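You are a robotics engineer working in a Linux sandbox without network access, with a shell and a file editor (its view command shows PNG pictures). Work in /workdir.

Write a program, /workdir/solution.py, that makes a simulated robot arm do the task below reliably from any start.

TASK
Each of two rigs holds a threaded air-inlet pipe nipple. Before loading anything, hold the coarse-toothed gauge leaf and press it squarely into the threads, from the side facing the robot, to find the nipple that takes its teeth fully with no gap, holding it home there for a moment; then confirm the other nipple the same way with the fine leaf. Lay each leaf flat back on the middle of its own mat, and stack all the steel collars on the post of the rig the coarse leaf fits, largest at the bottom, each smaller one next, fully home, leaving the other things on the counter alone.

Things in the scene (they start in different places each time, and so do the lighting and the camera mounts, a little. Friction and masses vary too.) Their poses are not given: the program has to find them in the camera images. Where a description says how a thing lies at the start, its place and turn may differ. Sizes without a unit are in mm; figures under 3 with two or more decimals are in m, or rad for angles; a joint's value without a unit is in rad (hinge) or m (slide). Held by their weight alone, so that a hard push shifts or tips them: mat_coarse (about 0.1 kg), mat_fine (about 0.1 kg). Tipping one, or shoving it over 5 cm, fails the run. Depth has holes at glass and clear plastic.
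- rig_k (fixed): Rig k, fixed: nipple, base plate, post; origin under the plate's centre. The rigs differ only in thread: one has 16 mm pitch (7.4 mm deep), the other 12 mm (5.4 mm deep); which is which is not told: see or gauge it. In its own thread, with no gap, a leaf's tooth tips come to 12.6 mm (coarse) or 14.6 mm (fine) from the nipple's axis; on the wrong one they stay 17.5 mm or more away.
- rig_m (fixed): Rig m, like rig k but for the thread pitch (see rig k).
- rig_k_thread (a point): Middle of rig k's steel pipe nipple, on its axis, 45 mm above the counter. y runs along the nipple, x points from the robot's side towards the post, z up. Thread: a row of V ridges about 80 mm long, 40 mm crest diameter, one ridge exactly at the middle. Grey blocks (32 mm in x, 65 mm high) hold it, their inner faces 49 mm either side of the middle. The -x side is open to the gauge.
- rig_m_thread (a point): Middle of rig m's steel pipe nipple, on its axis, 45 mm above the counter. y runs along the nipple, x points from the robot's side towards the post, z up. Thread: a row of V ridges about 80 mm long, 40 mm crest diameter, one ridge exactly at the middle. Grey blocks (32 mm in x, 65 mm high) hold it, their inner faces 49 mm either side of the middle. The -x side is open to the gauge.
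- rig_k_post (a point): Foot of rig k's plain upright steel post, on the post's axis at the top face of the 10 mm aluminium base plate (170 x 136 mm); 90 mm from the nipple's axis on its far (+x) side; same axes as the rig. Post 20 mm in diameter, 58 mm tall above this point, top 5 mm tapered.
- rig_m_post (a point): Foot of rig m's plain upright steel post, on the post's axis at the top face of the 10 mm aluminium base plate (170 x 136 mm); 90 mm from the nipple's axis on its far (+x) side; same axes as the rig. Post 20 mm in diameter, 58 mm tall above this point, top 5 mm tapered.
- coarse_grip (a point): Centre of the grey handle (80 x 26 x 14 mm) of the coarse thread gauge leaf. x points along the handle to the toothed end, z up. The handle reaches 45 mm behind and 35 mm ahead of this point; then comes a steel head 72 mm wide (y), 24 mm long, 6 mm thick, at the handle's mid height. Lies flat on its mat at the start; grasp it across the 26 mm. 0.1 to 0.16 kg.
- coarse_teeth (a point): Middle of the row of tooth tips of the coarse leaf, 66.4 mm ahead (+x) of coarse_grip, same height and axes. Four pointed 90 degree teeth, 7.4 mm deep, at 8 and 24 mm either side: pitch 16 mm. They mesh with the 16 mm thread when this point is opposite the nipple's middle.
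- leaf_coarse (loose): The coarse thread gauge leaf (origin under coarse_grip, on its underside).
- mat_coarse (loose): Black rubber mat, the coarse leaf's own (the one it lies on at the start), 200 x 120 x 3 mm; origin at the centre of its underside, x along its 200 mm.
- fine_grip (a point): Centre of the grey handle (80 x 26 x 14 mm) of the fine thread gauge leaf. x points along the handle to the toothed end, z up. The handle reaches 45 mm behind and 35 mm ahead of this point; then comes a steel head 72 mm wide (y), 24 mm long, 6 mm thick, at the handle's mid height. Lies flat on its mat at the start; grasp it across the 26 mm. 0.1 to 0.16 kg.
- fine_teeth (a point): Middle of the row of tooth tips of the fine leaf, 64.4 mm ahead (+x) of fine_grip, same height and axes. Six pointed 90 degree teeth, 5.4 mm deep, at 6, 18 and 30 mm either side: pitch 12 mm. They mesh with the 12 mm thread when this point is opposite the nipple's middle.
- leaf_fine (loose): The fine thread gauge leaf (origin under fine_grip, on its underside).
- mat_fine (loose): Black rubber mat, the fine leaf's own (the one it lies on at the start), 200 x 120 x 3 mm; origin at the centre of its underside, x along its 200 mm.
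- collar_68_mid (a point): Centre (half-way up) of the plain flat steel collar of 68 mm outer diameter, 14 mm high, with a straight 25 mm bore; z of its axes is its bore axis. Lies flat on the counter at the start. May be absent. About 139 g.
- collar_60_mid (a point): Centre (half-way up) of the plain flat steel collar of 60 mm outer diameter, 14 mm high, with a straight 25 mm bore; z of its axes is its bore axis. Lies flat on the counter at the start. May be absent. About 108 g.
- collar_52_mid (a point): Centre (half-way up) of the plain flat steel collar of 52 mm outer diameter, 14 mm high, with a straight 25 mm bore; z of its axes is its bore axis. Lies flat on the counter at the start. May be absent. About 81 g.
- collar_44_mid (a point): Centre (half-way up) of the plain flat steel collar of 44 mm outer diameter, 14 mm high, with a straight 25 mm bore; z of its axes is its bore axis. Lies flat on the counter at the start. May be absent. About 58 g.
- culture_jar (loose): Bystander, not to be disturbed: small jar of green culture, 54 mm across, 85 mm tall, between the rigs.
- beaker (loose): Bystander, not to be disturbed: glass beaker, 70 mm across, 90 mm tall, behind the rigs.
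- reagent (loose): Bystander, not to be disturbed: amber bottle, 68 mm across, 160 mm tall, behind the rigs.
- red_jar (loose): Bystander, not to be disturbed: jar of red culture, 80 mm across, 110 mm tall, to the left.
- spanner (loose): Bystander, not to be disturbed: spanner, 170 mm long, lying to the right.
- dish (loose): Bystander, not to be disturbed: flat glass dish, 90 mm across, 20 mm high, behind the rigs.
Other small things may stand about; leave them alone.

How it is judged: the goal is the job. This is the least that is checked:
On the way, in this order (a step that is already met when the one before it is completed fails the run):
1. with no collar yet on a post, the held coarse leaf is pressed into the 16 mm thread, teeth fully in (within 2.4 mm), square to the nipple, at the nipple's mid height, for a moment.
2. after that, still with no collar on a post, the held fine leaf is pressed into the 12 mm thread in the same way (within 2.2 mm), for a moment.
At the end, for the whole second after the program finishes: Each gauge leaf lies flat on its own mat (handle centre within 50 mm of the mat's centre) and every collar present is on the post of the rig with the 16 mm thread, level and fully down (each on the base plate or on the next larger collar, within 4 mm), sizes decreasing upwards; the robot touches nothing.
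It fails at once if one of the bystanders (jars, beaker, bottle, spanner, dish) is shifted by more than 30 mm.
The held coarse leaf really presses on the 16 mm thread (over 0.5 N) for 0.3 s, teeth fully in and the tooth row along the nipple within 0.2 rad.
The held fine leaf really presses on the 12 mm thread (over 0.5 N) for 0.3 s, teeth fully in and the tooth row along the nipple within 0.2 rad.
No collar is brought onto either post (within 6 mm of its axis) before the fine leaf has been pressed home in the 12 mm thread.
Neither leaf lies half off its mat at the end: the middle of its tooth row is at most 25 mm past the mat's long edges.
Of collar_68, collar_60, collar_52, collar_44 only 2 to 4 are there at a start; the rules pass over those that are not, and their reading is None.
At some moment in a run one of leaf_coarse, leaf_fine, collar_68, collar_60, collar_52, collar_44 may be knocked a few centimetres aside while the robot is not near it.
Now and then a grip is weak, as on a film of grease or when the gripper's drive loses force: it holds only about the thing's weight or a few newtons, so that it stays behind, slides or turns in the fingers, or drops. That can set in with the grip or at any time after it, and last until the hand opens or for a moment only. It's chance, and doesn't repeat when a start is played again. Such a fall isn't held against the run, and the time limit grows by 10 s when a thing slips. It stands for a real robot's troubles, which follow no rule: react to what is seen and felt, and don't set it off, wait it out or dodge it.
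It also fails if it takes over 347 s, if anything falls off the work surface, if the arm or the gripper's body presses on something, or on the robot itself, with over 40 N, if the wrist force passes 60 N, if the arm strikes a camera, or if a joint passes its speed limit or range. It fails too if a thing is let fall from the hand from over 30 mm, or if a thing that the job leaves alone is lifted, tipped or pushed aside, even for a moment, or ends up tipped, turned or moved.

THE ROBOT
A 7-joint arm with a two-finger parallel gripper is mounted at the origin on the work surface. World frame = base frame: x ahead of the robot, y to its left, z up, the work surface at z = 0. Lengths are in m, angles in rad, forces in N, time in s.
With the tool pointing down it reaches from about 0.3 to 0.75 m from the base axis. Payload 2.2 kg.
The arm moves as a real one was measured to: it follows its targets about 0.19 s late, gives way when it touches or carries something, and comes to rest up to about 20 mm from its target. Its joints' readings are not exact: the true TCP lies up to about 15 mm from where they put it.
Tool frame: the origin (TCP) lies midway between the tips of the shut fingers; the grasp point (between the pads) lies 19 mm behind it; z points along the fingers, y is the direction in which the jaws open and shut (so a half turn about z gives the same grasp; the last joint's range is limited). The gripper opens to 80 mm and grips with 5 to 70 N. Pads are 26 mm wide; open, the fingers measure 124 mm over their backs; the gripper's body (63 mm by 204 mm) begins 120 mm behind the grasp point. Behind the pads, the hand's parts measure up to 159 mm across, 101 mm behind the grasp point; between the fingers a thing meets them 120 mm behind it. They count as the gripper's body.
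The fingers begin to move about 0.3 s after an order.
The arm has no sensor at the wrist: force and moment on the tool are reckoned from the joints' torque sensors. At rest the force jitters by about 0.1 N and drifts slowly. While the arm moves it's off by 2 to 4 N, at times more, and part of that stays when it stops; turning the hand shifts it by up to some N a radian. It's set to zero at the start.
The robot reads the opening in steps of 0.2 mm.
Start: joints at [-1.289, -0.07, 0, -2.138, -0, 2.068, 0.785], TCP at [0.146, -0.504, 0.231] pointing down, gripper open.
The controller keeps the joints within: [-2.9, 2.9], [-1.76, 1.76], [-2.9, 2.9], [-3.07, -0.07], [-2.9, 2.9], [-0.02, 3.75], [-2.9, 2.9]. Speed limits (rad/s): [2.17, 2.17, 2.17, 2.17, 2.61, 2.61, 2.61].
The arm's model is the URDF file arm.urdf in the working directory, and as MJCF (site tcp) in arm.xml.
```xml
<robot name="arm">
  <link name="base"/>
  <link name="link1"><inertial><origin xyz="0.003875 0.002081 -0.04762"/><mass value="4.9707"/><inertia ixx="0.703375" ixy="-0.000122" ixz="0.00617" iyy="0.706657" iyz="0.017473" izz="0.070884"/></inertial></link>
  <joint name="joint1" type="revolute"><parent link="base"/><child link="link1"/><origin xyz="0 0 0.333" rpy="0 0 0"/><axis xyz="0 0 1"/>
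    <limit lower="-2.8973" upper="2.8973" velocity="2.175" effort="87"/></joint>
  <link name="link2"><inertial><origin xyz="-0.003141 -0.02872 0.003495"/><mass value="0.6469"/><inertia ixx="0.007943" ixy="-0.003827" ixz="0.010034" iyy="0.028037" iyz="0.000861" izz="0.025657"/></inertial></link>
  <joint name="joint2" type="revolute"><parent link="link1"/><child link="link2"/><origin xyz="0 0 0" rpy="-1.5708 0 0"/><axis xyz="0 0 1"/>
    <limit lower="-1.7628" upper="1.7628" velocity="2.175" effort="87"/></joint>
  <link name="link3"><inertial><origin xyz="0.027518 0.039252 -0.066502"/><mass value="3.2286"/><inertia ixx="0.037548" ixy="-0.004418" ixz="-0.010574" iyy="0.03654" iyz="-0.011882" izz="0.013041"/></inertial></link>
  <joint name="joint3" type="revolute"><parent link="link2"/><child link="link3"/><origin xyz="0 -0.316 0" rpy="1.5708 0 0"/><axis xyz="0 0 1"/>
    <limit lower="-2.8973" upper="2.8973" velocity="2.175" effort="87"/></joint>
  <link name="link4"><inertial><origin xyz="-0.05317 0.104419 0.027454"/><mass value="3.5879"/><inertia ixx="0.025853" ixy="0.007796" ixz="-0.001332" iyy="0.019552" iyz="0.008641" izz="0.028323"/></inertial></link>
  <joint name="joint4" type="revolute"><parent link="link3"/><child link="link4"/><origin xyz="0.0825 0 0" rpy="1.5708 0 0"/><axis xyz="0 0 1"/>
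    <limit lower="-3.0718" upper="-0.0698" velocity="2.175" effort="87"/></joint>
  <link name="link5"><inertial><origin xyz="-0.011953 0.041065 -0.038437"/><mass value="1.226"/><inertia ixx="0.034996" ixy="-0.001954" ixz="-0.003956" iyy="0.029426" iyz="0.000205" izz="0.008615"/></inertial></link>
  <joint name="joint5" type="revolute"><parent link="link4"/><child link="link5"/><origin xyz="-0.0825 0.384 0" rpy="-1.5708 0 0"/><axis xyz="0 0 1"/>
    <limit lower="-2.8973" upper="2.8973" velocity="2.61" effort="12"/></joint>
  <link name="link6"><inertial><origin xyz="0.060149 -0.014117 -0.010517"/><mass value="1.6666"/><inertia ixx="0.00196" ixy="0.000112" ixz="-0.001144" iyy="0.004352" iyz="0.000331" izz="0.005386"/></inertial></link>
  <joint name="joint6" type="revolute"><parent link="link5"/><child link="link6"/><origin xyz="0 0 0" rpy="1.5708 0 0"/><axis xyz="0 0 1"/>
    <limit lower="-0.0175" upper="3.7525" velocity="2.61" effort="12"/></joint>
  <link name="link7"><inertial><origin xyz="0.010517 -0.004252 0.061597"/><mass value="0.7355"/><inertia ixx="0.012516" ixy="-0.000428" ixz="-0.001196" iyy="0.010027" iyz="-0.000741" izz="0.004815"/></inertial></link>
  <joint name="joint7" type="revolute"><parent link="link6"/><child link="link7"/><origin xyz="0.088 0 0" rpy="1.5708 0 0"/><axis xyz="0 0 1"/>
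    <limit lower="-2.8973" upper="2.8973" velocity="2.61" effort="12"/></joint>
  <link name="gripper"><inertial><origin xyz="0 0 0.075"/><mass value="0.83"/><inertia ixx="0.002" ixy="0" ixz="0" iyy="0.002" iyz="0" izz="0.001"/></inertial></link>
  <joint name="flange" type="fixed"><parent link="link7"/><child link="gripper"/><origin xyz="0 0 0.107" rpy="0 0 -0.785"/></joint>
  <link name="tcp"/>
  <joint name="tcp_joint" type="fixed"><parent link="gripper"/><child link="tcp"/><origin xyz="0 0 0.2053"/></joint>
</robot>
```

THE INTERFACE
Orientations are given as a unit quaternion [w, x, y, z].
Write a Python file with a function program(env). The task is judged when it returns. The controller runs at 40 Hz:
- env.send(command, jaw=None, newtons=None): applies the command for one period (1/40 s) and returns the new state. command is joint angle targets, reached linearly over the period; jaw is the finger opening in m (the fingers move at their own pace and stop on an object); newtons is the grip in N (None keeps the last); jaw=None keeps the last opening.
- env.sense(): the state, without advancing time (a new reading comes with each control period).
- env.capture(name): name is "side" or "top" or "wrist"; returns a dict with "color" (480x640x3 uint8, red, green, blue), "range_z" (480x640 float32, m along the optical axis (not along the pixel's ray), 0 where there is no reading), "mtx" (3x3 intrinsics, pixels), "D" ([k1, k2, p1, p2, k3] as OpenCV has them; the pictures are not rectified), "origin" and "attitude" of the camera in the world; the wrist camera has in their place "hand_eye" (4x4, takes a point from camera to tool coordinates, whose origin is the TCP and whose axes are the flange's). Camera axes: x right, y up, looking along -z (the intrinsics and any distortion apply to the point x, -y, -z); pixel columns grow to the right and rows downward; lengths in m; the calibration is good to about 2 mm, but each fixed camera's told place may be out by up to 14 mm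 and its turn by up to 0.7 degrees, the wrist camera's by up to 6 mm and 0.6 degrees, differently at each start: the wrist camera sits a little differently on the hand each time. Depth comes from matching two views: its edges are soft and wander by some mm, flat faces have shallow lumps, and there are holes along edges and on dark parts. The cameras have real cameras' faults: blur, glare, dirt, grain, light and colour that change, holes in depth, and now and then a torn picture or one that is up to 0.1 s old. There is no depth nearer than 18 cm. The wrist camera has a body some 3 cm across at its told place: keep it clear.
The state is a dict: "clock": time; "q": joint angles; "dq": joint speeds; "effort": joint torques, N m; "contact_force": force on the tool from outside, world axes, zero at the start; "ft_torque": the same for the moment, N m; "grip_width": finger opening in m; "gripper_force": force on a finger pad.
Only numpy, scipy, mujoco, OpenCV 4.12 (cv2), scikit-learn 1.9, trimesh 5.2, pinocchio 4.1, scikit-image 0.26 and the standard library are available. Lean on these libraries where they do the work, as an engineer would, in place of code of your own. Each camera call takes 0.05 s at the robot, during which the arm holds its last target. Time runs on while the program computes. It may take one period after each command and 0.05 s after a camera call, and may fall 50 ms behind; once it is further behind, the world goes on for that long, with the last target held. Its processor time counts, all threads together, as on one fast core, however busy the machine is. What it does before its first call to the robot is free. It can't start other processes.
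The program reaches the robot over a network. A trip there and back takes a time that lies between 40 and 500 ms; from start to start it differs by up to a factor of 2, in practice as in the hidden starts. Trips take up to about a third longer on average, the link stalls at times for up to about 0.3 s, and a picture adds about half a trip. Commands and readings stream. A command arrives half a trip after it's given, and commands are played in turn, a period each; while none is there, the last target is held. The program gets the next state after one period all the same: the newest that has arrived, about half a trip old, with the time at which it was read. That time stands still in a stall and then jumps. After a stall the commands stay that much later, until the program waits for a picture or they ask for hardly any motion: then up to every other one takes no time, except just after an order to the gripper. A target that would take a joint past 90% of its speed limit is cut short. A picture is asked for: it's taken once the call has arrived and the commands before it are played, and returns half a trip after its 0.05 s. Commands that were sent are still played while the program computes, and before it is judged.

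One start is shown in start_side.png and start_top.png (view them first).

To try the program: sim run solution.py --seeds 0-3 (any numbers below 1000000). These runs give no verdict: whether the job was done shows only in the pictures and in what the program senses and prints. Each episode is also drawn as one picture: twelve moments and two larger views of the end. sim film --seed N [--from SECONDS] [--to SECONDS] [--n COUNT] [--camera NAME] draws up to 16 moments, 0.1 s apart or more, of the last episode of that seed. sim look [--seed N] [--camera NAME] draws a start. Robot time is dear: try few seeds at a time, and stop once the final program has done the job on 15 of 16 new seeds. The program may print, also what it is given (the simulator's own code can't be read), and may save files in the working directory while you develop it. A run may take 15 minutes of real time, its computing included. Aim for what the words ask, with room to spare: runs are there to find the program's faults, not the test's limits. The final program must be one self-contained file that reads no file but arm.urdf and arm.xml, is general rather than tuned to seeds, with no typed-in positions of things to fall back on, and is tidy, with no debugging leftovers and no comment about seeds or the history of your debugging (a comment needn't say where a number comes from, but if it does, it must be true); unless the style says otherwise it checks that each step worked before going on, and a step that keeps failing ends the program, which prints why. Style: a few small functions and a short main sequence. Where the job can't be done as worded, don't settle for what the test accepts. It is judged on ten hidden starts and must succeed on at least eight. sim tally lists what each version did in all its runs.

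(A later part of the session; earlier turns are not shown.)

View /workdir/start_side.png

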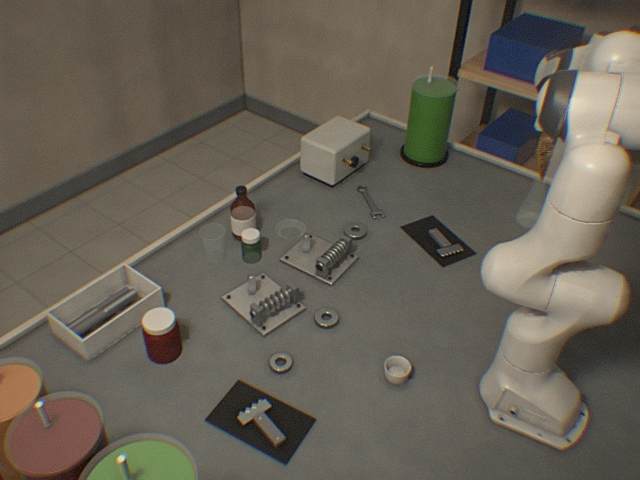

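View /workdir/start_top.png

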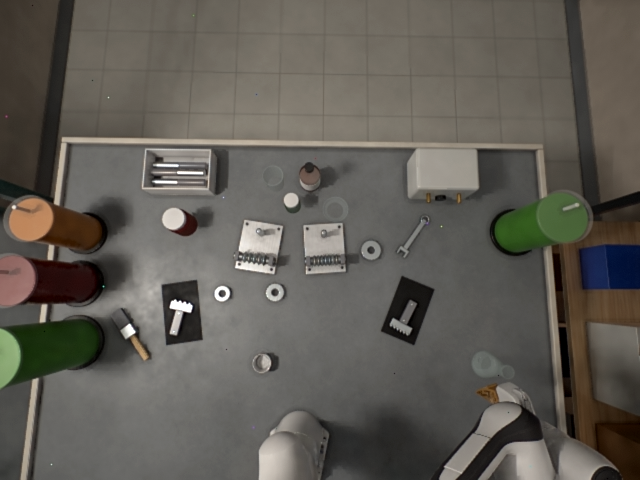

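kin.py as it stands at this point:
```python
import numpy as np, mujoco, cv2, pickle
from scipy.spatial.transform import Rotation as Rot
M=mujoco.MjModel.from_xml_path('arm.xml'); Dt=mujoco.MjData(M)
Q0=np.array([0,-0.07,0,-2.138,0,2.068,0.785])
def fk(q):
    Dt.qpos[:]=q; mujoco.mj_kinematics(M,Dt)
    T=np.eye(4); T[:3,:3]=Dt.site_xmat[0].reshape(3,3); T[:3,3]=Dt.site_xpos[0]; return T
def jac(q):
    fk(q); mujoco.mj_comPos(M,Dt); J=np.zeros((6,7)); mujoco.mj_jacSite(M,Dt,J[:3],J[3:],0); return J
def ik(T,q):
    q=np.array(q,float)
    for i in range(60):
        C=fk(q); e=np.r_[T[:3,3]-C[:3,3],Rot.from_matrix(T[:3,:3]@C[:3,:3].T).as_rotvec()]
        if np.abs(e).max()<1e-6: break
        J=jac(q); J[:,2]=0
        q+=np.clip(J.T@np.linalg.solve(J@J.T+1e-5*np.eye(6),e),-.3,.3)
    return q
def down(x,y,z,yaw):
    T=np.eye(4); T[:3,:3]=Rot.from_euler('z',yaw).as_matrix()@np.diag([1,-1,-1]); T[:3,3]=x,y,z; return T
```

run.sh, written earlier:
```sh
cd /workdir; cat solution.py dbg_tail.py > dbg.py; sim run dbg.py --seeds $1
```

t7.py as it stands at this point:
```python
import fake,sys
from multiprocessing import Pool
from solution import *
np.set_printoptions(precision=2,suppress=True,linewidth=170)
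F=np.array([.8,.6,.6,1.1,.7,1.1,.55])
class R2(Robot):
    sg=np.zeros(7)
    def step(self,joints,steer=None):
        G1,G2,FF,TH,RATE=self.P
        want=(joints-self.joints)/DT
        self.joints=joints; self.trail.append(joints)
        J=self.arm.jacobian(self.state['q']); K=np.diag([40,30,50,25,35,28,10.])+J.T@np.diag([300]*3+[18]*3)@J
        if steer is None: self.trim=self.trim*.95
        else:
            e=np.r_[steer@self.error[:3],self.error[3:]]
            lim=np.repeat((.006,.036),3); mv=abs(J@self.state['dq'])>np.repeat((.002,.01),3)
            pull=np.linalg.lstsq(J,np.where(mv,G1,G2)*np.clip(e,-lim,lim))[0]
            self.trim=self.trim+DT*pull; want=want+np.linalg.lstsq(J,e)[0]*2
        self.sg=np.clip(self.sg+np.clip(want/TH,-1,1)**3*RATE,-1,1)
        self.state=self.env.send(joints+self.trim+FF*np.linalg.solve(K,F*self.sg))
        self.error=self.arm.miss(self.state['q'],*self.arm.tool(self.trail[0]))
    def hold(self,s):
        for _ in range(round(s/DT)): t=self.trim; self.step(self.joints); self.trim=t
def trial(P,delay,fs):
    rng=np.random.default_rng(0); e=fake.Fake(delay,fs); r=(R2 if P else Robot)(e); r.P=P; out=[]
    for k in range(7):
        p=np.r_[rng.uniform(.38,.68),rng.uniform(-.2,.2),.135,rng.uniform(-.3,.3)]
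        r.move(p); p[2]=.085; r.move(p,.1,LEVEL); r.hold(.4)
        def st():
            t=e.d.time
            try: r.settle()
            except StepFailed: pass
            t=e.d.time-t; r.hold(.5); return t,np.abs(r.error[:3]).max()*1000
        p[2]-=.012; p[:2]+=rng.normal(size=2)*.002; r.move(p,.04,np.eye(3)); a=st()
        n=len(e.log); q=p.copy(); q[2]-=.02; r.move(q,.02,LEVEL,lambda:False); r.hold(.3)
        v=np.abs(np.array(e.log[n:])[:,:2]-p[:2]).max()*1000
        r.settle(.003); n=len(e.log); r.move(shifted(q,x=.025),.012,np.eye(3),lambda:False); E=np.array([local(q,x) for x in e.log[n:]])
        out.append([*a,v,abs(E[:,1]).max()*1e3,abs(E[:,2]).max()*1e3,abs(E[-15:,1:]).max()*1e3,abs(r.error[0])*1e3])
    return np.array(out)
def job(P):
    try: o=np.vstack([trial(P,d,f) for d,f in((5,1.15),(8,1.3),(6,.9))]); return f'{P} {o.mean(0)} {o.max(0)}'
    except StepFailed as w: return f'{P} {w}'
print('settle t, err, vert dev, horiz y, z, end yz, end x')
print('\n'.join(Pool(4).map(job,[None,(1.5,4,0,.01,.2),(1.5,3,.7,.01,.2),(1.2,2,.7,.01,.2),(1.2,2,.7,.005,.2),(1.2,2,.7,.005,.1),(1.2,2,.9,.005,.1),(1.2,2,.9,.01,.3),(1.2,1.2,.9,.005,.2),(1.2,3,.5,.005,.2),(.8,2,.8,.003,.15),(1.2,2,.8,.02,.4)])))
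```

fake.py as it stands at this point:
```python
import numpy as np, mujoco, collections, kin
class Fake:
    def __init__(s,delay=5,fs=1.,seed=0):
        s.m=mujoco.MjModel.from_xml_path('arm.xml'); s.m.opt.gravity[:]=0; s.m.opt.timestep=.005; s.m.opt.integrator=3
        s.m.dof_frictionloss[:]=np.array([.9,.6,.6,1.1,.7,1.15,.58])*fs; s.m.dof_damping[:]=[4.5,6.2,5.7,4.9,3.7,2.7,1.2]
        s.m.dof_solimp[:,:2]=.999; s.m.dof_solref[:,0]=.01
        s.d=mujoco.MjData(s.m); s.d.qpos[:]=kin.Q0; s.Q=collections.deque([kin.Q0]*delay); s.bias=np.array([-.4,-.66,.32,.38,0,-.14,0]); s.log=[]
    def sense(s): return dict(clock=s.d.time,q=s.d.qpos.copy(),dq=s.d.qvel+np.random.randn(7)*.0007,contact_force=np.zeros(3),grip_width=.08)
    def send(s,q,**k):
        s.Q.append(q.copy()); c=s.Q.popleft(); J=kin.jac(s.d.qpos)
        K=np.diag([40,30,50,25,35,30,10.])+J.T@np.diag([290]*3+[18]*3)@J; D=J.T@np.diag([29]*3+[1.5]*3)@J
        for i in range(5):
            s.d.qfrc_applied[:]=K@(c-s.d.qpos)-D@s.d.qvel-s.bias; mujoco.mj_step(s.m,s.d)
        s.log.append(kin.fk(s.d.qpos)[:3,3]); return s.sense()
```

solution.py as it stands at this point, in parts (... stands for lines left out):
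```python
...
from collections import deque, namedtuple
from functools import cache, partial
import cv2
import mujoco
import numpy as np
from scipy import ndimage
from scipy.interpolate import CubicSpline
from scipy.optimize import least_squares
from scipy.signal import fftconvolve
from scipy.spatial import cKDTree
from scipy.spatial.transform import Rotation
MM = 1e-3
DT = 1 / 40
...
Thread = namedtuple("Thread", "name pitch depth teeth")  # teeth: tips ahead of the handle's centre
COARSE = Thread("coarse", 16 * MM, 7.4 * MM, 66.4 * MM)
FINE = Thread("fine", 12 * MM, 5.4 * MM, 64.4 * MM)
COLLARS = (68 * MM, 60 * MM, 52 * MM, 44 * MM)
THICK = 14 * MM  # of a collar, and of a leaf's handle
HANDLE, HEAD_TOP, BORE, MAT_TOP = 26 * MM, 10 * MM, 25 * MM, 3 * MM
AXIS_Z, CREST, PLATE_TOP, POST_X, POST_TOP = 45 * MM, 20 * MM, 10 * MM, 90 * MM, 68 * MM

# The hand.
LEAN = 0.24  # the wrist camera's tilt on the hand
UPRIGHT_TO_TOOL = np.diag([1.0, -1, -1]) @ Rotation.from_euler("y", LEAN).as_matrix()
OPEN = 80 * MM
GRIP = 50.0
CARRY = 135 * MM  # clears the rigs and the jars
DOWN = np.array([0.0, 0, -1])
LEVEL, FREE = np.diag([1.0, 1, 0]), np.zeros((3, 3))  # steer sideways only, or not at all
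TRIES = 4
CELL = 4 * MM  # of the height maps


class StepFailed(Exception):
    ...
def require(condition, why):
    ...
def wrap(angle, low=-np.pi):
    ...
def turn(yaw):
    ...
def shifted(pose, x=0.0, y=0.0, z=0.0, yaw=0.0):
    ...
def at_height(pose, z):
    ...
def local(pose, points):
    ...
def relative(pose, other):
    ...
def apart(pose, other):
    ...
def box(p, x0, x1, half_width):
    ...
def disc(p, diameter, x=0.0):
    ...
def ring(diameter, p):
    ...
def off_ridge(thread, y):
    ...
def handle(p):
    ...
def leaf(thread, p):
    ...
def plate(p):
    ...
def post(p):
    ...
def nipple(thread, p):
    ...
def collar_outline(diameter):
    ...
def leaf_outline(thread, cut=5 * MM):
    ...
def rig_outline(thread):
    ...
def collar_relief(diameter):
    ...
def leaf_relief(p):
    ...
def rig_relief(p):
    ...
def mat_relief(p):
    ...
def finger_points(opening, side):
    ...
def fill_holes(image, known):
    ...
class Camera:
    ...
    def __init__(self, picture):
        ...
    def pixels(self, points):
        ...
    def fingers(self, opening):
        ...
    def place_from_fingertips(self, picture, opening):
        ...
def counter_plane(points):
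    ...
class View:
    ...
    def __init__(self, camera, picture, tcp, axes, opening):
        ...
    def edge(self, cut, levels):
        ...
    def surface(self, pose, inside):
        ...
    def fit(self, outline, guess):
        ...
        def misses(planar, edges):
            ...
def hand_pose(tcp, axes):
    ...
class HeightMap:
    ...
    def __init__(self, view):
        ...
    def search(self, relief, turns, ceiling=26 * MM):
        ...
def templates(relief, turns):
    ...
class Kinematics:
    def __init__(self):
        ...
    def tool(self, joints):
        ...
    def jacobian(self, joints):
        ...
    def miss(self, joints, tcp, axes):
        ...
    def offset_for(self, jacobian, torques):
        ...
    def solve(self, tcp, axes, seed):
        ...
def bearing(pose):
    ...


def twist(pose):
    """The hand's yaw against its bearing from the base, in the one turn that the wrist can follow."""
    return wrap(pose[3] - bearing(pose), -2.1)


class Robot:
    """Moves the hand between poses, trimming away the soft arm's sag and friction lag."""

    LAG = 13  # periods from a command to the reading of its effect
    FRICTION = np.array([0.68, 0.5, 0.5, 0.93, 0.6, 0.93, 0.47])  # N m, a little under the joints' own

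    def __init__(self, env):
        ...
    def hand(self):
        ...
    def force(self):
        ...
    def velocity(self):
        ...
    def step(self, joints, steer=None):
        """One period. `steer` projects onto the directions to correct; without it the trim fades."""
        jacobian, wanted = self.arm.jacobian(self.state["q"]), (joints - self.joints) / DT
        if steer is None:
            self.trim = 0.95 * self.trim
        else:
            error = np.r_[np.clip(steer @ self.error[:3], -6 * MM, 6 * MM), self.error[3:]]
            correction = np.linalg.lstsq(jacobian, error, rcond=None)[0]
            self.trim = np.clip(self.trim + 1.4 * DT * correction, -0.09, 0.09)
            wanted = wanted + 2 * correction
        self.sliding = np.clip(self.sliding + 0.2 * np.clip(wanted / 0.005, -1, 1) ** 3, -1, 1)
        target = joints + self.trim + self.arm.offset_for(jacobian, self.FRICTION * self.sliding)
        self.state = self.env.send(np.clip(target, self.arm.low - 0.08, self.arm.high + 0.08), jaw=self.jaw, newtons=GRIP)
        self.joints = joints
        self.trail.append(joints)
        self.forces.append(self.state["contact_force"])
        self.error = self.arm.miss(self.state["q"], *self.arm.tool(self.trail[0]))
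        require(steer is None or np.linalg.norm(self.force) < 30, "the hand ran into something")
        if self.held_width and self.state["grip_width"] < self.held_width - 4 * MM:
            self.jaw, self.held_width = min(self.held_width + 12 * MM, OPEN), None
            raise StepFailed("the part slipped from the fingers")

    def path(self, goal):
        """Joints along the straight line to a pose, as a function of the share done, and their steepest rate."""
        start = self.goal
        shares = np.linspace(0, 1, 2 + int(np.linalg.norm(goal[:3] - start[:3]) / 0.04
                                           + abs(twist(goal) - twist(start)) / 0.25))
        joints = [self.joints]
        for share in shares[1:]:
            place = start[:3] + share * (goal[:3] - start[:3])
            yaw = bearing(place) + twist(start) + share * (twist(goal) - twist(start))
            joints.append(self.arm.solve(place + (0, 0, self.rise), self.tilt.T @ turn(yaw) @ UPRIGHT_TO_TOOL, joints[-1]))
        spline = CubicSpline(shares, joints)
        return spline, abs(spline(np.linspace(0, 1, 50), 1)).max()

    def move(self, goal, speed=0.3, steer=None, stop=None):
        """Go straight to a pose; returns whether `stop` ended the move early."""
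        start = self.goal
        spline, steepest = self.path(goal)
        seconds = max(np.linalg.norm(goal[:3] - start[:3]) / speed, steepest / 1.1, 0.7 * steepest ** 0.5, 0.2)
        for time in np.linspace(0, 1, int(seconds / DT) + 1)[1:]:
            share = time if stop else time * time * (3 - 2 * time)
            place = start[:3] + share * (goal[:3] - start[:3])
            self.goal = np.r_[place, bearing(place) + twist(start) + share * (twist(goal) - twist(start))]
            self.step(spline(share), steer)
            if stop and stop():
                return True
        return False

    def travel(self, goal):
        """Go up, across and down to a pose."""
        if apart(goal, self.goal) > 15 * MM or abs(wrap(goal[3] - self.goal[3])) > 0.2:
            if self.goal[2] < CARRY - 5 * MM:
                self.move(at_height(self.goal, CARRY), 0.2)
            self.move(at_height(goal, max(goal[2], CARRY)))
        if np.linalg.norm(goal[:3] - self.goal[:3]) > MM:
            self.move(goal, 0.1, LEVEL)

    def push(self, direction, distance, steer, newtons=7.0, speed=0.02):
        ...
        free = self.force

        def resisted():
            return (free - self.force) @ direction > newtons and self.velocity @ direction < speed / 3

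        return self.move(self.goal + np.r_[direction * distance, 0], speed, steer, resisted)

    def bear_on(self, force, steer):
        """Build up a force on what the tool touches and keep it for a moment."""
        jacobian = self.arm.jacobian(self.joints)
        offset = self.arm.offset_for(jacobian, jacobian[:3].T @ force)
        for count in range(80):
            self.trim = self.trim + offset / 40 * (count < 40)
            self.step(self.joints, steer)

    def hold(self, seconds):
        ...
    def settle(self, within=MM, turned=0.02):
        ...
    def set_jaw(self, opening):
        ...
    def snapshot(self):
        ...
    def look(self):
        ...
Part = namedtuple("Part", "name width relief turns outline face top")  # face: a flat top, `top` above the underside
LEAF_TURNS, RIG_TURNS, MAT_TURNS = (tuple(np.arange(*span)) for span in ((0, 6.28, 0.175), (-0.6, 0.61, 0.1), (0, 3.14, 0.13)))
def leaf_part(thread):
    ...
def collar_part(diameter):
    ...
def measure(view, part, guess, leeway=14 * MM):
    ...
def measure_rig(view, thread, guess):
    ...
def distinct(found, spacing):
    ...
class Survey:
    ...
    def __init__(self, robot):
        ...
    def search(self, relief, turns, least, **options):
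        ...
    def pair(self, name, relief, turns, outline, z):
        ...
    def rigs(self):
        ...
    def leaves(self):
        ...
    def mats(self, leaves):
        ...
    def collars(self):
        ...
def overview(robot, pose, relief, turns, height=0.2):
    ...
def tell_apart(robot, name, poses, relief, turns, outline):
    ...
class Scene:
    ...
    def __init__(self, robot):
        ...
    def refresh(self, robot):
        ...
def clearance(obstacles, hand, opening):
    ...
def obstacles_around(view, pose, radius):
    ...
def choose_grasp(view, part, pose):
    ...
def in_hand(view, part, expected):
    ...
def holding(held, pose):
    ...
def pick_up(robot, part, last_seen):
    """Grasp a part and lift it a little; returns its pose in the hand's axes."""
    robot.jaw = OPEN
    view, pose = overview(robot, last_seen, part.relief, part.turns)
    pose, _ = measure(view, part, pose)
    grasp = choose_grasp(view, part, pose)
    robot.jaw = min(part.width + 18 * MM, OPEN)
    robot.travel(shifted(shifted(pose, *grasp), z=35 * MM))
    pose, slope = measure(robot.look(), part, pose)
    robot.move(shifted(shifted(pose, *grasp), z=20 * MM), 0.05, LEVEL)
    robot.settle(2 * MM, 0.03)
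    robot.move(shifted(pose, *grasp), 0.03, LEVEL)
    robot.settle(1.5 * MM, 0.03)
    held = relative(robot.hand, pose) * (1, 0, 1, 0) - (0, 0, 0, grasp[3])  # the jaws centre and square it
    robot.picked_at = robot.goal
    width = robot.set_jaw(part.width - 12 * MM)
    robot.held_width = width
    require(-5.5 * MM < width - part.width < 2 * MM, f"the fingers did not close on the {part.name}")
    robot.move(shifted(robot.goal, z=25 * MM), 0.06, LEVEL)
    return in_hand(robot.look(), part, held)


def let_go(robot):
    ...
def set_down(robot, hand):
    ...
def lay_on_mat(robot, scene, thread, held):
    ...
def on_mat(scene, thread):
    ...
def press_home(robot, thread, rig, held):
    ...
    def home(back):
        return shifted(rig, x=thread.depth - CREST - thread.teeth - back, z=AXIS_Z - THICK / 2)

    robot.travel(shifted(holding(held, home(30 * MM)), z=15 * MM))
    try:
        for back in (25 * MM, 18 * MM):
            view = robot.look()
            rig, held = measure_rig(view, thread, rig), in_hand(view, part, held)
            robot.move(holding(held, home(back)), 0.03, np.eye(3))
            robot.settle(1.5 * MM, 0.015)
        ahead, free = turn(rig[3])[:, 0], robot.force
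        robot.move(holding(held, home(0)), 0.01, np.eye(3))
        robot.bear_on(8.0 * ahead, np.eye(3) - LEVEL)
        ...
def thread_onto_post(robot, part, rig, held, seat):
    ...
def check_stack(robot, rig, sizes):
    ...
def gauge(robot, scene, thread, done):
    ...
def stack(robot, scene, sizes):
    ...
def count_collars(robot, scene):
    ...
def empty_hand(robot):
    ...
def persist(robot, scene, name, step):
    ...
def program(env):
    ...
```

```bash
cd /workdir; cat > v9.py <<'E'
from kin import *
import glob
from scipy.optimize import least_squares
np.set_printoptions(precision=3,suppress=True,linewidth=170)
rows=[]
def add(t,C,Q,V,good,hold):
    A=np.gradient(V,axis=0)*40
    for i in np.nonzero(good)[0][::2]:
        if i<12: continue
        J=jac(Q[i]); Dt.qvel[:]=0; mujoco.mj_forward(M,Dt); g=Dt.qfrc_bias.copy()
        rows.append((C[i-10:i+1][::-1].copy(),Q[i],V[i],J.copy(),g,hold[i]))
from scipy.ndimage import uniform_filter1d as uf, minimum_filter1d as mf
for tag in('2259220',):
    T=np.load(f'd/{tag}/T.npy'); Q=T[:,16:23]; t=T[:,0]
    ref=np.zeros_like(Q)
    for i in range(len(T)):
        J=jac(Q[i]); ref[i]=Q[i]+np.linalg.solve(np.vstack([J,np.eye(7)[2]]),np.r_[T[i,5:11],-Q[i,2]])
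    C=np.roll(ref,-12,0)+T[:,23:30]
    V=(np.roll(Q,-3,0)-np.roll(Q,3,0))/np.maximum(np.roll(t,-3)-np.roll(t,3),.05)[:,None]
    good=(abs(V).max(1)<.15)&(abs(np.diff(t,prepend=0)-.025)<.03)&np.isin(T[:,30],(2,3))&(T[:,3]>.02)
    add(t,C,Q,V,mf(good,9),T[:,15]>10)
for f in ['d/id.pkl']+glob.glob('d/probe_*.pkl'):
    log=pickle.load(open(f,'rb')); log=log if 'id' in f else log[0]
    C=np.array([l[0] for l in log]); Q=np.array([l[1]['q'] for l in log]); V=np.array([l[1]['dq'] for l in log])
    add(None,C,Q,V,mf((abs(V).max(1)<.08)&(abs(np.gradient(C,axis=0)).max(1)<.001),5),np.zeros(len(C)))
C,Q,V,Js,G,H=map(np.array,zip(*rows)); m=abs(V)>.006; print(m.sum(0))
Kt=np.einsum('nki,nkj->nij',Js[:,:3],Js[:,:3]); Kr=np.einsum('nki,nkj->nij',Js[:,3:],Js[:,3:])
def res(p):
    e=C[:,6]-Q; K=np.diag(p[1:8])+p[8]*Kt+p[9]*Kr
    r=np.einsum('nij,nj->ni',K,e-p[0]*V)-p[10]*V-np.sign(V)*(p[11:18]+p[25]*abs(G))-p[18:25]-(p[26]+1.2*H[:,None])*Js[:,2]
    r=r/np.einsum('nii->ni',K)
    return np.r_[r[m]*1000,(p[1:10]/p0[1:10]-1)*w]
p0=np.r_[.1,40,30,50,25,35,25,10,400,15,0,[.5]*7,[0]*7,0,0]
for w in (5,30,1000):
    o=least_squares(res,p0,loss='soft_l1',f_scale=1.5,x_scale=np.maximum(abs(p0),.1)); p=o.x
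    print(p[0],p[10],p[1:10],p[11:18],p[18:25],p[25:],sep='\n'); 
    r=np.full(V.shape,np.nan); r[m]=o.fun[:-9]; print(np.nanmedian(abs(r),0),np.nanstd(r,0))
E
export OMP_NUM_THREADS=1 OPENBLAS_NUM_THREADS=1; python v9.py
```

```text
[121 354 126 332 153 351 182]
0.129557211006667
0.08189930478633325
[ 18.455  31.851  21.455  26.613  28.616  36.813   5.381 253.07    9.52 ]
[0.383 0.471 0.538 0.641 0.692 1.188 0.315]
[-0.233 -0.444  0.119  0.212 -0.013 -0.207  0.001]
[0.014 1.68 ]
[1.738 2.555 0.951 1.592 1.464 1.149 0.725] [2.439 4.118 2.775 3.233 2.453 2.338 1.56 ]
0.1280447406675096
0.13722364153289238
[ 36.019  30.435  29.377  25.713  34.816  37.106   6.922 267.495  11.926]
[0.67  0.438 0.665 0.641 0.842 1.242 0.4  ]
[-0.434 -0.456  0.209  0.264 -0.015 -0.198  0.001]
[0.014 1.789]
[1.589 2.528 1.106 1.588 1.36  1.172 0.764] [2.648 4.089 2.934 3.319 2.393 2.32  1.57 ]
0.14431983848884597
-0.49042231950656046
[ 39.999  30.002  49.997  25.001  35.01   25.019   9.998 399.419  15.001]
[0.773 0.366 1.036 0.789 0.875 1.126 0.547]
[-0.496 -0.465  0.396  0.435 -0.014 -0.144  0.002]
[0.017 2.787]
[1.476 2.674 1.184 1.769 1.353 2.268 0.764] [2.598 4.041 3.009 3.557 2.609 3.142 1.811]
```

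```bash
cd /workdir; sed -i 's/def __init__(s,delay=5,fs=1.,seed=0):/def __init__(s,delay=5,fs=1.,kx=290,kr=18):\n        s.kx,s.kr=kx,kr/; s/\[290\]\*3+\[18\]\*3/[s.kx]*3+[s.kr]*3/' fake.py
python - <<'E'
s=open('t7.py').read()
s=s.replace("G1,G2,FF,TH,RATE=self.P","G1,G2,FF,TH,RATE,PG=self.P").replace("want=want+np.linalg.lstsq(J,e)[0]*2","want=want+np.linalg.lstsq(J,e)[0]*PG")
s=s.replace("def trial(P,delay,fs):","def trial(P,*a):").replace("fake.Fake(delay,fs)","fake.Fake(*a)").replace("range(7)","range(5)")
s=s[:s.index('def job')]+'''def job(P):
    try:
        O=[trial(P,*a) for a in((6,.7,400,15),(8,.75,270,12),(6,np.array([1,1.5,1,.7,1,1,1]),270,12),(7,1.3,290,18),(5,1,290,18))]; o=np.vstack(O)
        return f'{P} {o.mean(0)} {o.max(0)} {np.array([x[:,0].mean() for x in O])}'
    except StepFailed as w: return f'{P} {w}'
print('settle t, err, vert dev, horiz y, z, end yz, end x')
print('\\n'.join(Pool(4).map(job,[(1.4,1.4,.85,.005,.2,2),(1.4,1.4,.6,.005,.2,2),(1,2.5,.6,.005,.2,2),(1,2.5,.5,.005,.2,2),(1,3,.4,.005,.2,2),(1,2,.6,.005,.2,.7),(1,2,.7,.005,.2,.5),(1,2,.6,.005,.05,2),(.7,2,.6,.005,.1,1),(.7,2.5,.5,.005,.1,1),(1,1.5,.7,.01,.1,1),(1,4,0,.01,.1,1)])))
'''
open('t7.py','w').write(s)
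E
export OMP_NUM_THREADS=1 OPENBLAS_NUM_THREADS=1; time python t7.py
```

```text
settle t, err, vert dev, horiz y, z, end yz, end x
(1.4, 1.4, 0.85, 0.005, 0.2, 2) [1.64 0.84 1.02 0.78 1.46 0.58 0.1 ] [4.   1.97 2.18 1.46 2.43 1.42 0.47] [2.65 1.87 1.62 1.06 0.99]
(1.4, 1.4, 0.6, 0.005, 0.2, 2) [1.28 0.51 0.93 0.8  1.23 0.81 0.24] [3.43 1.1  1.74 1.44 2.21 2.09 1.36] [1.09 1.39 1.2  1.66 1.07]
(1, 2.5, 0.6, 0.005, 0.2, 2) [1.19 0.51 0.89 0.87 1.38 0.81 0.24] [1.62 0.97 1.89 2.15 2.41 2.41 0.94] [1.1  1.34 1.25 1.24 1.02]
(1, 2.5, 0.5, 0.005, 0.2, 2) [1.08 0.54 0.96 0.94 1.46 1.03 0.31] [1.68 0.84 2.12 2.19 2.43 2.43 1.09] [0.87 1.01 1.21 1.25 1.07]
(1, 3, 0.4, 0.005, 0.2, 2) [1.1  0.5  1.04 1.16 1.63 1.31 0.41] [1.65 1.2  2.37 2.83 2.82 2.83 1.06] [0.77 1.1  1.3  1.34 1.01]
(1, 2, 0.6, 0.005, 0.2, 0.7) [1.25 0.58 0.93 0.89 1.33 0.76 0.25] [2.1  1.04 1.8  2.44 2.37 2.06 1.04] [0.95 1.57 1.32 1.41 1.02]
(1, 2, 0.7, 0.005, 0.2, 0.5) [1.72 0.54 1.11 0.81 1.52 0.62 0.22] [4.   1.03 2.82 2.24 2.93 1.76 0.62] [1.34 2.2  2.62 1.41 1.04]
(1, 2, 0.6, 0.005, 0.05, 2) [1.52 0.62 1.78 0.96 1.47 0.83 0.32] [3.72 1.07 3.64 1.85 2.62 2.24 1.  ] [1.25 1.68 2.06 1.75 0.89]
(0.7, 2, 0.6, 0.005, 0.1, 1) [1.09 0.51 1.01 0.84 1.49 0.77 0.44] [1.85 1.   2.87 1.74 2.46 2.16 1.74] [1.06 0.9  1.18 1.22 1.09]
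(0.7, 2.5, 0.5, 0.005, 0.1, 1) [1.08 0.54 1.08 0.98 1.48 0.96 0.5 ] [2.9  0.96 2.42 2.38 3.02 2.38 1.85] [1.   0.83 1.   1.55 1.03]
(1, 1.5, 0.7, 0.01, 0.1, 1) [1.47 0.56 0.94 0.92 1.49 0.7  0.37] [4.   1.25 1.8  2.5  2.85 1.78 1.04] [1.34 1.72 1.7  1.35 1.24]
(1, 4, 0, 0.01, 0.1, 1) [1.47 0.59 1.87 1.71 2.04 2.15 0.72] [3.2  1.   3.24 4.72 3.92 4.72 1.58] [1.26 1.53 1.18 1.97 1.43]

real	0m13.709s
user	0m50.819s
sys	0m0.172s
```

```bash
cd /workdir; cat > ed.py <<'E'
s=open('/workdir/solution.py').read()
def rep(a,b):
    global s
    assert s.count(a)>=1,a
    s=s.replace(a,b)
def between(a,b,new):
    global s
    i=s.index(a); j=s.index(b,i); s=s[:i]+new+s[j:]
def save(): open('/workdir/solution.py','w').write(s)
E
python - <<'E'
from ed import *
rep("np.array([0.68, 0.5, 0.5, 0.93, 0.6, 0.93, 0.47])  # N m, a little under the joints' own","np.array([0.42, 0.31, 0.31, 0.55, 0.37, 0.58, 0.3])  # N m, about half the joints' own: more would hunt\n    SPEEDS = np.array([1.1] * 4 + [1.3] * 3)  # rad/s on average over a move")
between('            correction = np','        self.sliding =','''            gain = np.where(abs(jacobian @ self.state["dq"]) > np.repeat((2 * MM, 0.01), 3), 0.9, 2.5)  # more when stuck
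            inverse = np.linalg.pinv(jacobian)
            self.trim = np.clip(self.trim + DT * inverse @ (gain * error), -0.1, 0.1)
            wanted = wanted + 2 * inverse @ error
''')
between('    def path(self','    def travel','''    def move(self, goal, speed=0.3, steer=None, stop=None):
        """Go directly to a pose; returns whether `stop` ended the move early."""
        start, length = self.goal, np.linalg.norm(goal[:3] - self.goal[:3])
        shares = np.linspace(0, 1, 2 + int(length / 0.04 + abs(twist(goal) - twist(start)) / 0.25))
        joints = [self.joints]
        for pose in (on_the_way(start, goal, share) for share in shares[1:]):
            joints.append(self.arm.solve(pose[:3] + (0, 0, self.rise), self.tilt.T @ turn(pose[3]) @ UPRIGHT_TO_TOOL, joints[-1]))
        path = CubicSpline(shares, joints)
        quickest = (abs(path(np.linspace(0, 1, 50), 1)) / self.SPEEDS).max()
        seconds = max(length / speed, quickest, 0.75 * quickest ** 0.5, 0.2)
        for time in np.linspace(0, 1, int(seconds / DT) + 1)[1:]:
            share = time if stop else time * time * (3 - 2 * time)
            self.goal = on_the_way(start, goal, share)
            self.step(path(share), steer)
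            if stop and stop():
                return True
        return False

''')
rep('''class Robot:''','''def on_the_way(start, goal, share):
    """A pose on the straight line between two, bent outwards where that would pass close to the base."""
    place = start[:3] + share * (goal[:3] - start[:3])
    nearest = min(0.42, np.linalg.norm(start[:2]), np.linalg.norm(goal[:2]))
    place[:2] *= max(1, nearest / np.linalg.norm(place[:2]))
    return np.r_[place, bearing(place) + twist(start) + share * (twist(goal) - twist(start))]


class Robot:''')
between('    def bear_on','    def hold','''    def bear_on(self, direction, free):
        """Build up a level force until the reading has risen well above `free`, then keep it at the goal's height."""
        jacobian, upright = self.arm.jacobian(self.joints), np.eye(3) - LEVEL
        per_newton = self.arm.offset_for(jacobian, jacobian[:3].T @ direction)
        for _ in range(70):
            if (free - self.force) @ direction > 5:
                break
            self.trim = self.trim + 0.2 * per_newton
            self.step(self.joints, upright)
        for count in range(100):
            self.step(self.joints, upright)
            if count > 20 and abs(self.error[2]) < MM:
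                break

''')
rep("robot.bear_on(8.0 * ahead, np.eye(3) - LEVEL)","robot.bear_on(ahead, free)")
rep('''self.state["grip_width"] < self.held_width - 4 * MM:''','''self.state["grip_width"] < self.jaw + 3 * MM:''')
rep("robot.set_jaw(part.width - 12 * MM)","robot.set_jaw(part.width - 18 * MM)")
rep("-5.5 * MM < width","-10 * MM < width")
rep("GRIP = 50.0","GRIP = 40.0"); rep("CARRY = 135 * MM","CARRY = 145 * MM")
rep("robot.held_width = width\n    require(","robot.held_width = width if width > robot.jaw + 3 * MM else None\n    require(")
save()
E
time bash run.sh 4,6,7,8 || true
```

```text
seed 4: ran (197.53 s, 6.72 s of it while the program computed)
  peaks (forces smoothed over 0.04 s; joint_speed as a share of its limit): {'wrist_N': 12.48, 'joint_speed': 0.66}
  printed:
    TAG 6969803070
    coarse leaf: 6.6 N, teeth [ 0.3  0.7 -1.4] mm and -0.003 rad from home
    fine leaf: 6.6 N, teeth [ 0.4  0.2 -0.7] mm and -0.002 rad from home
    done: both threads gauged, 3 collars stacked
seed 6: ran (213.72 s, 8.03 s of it while the program computed)
  peaks (forces smoothed over 0.04 s; joint_speed as a share of its limit): {'wrist_N': 12.11, 'joint_speed': 0.68}
  printed:
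    TAG 6969800661
    gauging the coarse thread, try 1: a thing is no longer where it was seen
    coarse leaf: 7.0 N, teeth [ 0.9  0.2 -0.7] mm and -0.001 rad from home
    gauging the fine thread, try 1: the part slipped from the fingers
    fine leaf: 5.5 N, teeth [ 0.5  0.3 -0.9] mm and 0.002 rad from home
    done: both threads gauged, 2 collars stacked
seed 7: ran (191.01 s, 7.68 s of it while the program computed)
  peaks (forces smoothed over 0.04 s; joint_speed as a share of its limit): {'wrist_N': 12.69, 'joint_speed': 0.64}
  printed:
    TAG 6969803777
    coarse leaf: 6.3 N, teeth [ 0.4  0.3 -0.4] mm and -0.001 rad from home
    fine leaf: 7.0 N, teeth [ 1.3 -0.3 -7.9] mm and 0.000 rad from home
    gauging the fine thread, try 1: the fine leaf does not sit home in the thread
    fine leaf: 8.4 N, teeth [ 0.3  0.2 -1.8] mm and -0.004 rad from home
    done: both threads gauged, 2 collars stacked
seed 8: ran (174.78 s, 5.99 s of it while the program computed)
  peaks (forces smoothed over 0.04 s; joint_speed as a share of its limit): {'wrist_N': 12.36, 'joint_speed': 0.66}
  printed:
    TAG 6969802072
    coarse leaf: 8.0 N, teeth [ 0.7  0.1 -0.6] mm and -0.000 rad from home
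    fine leaf: 7.0 N, teeth [ 0.6 -0.1 -0.9] mm and 0.002 rad from home
    done: both threads gauged, 2 collars stacked
seed 4 drawn, picture: /workdir/pics/film_20_4.png
seed 6 drawn, picture: /workdir/pics/film_20_6.png
seed 7 drawn, picture: /workdir/pics/film_20_7.png
seed 8 drawn, picture: /workdir/pics/film_20_8.png
4 run

real	5m57.433s
user	0m0.027s
sys	0m0.018s
```

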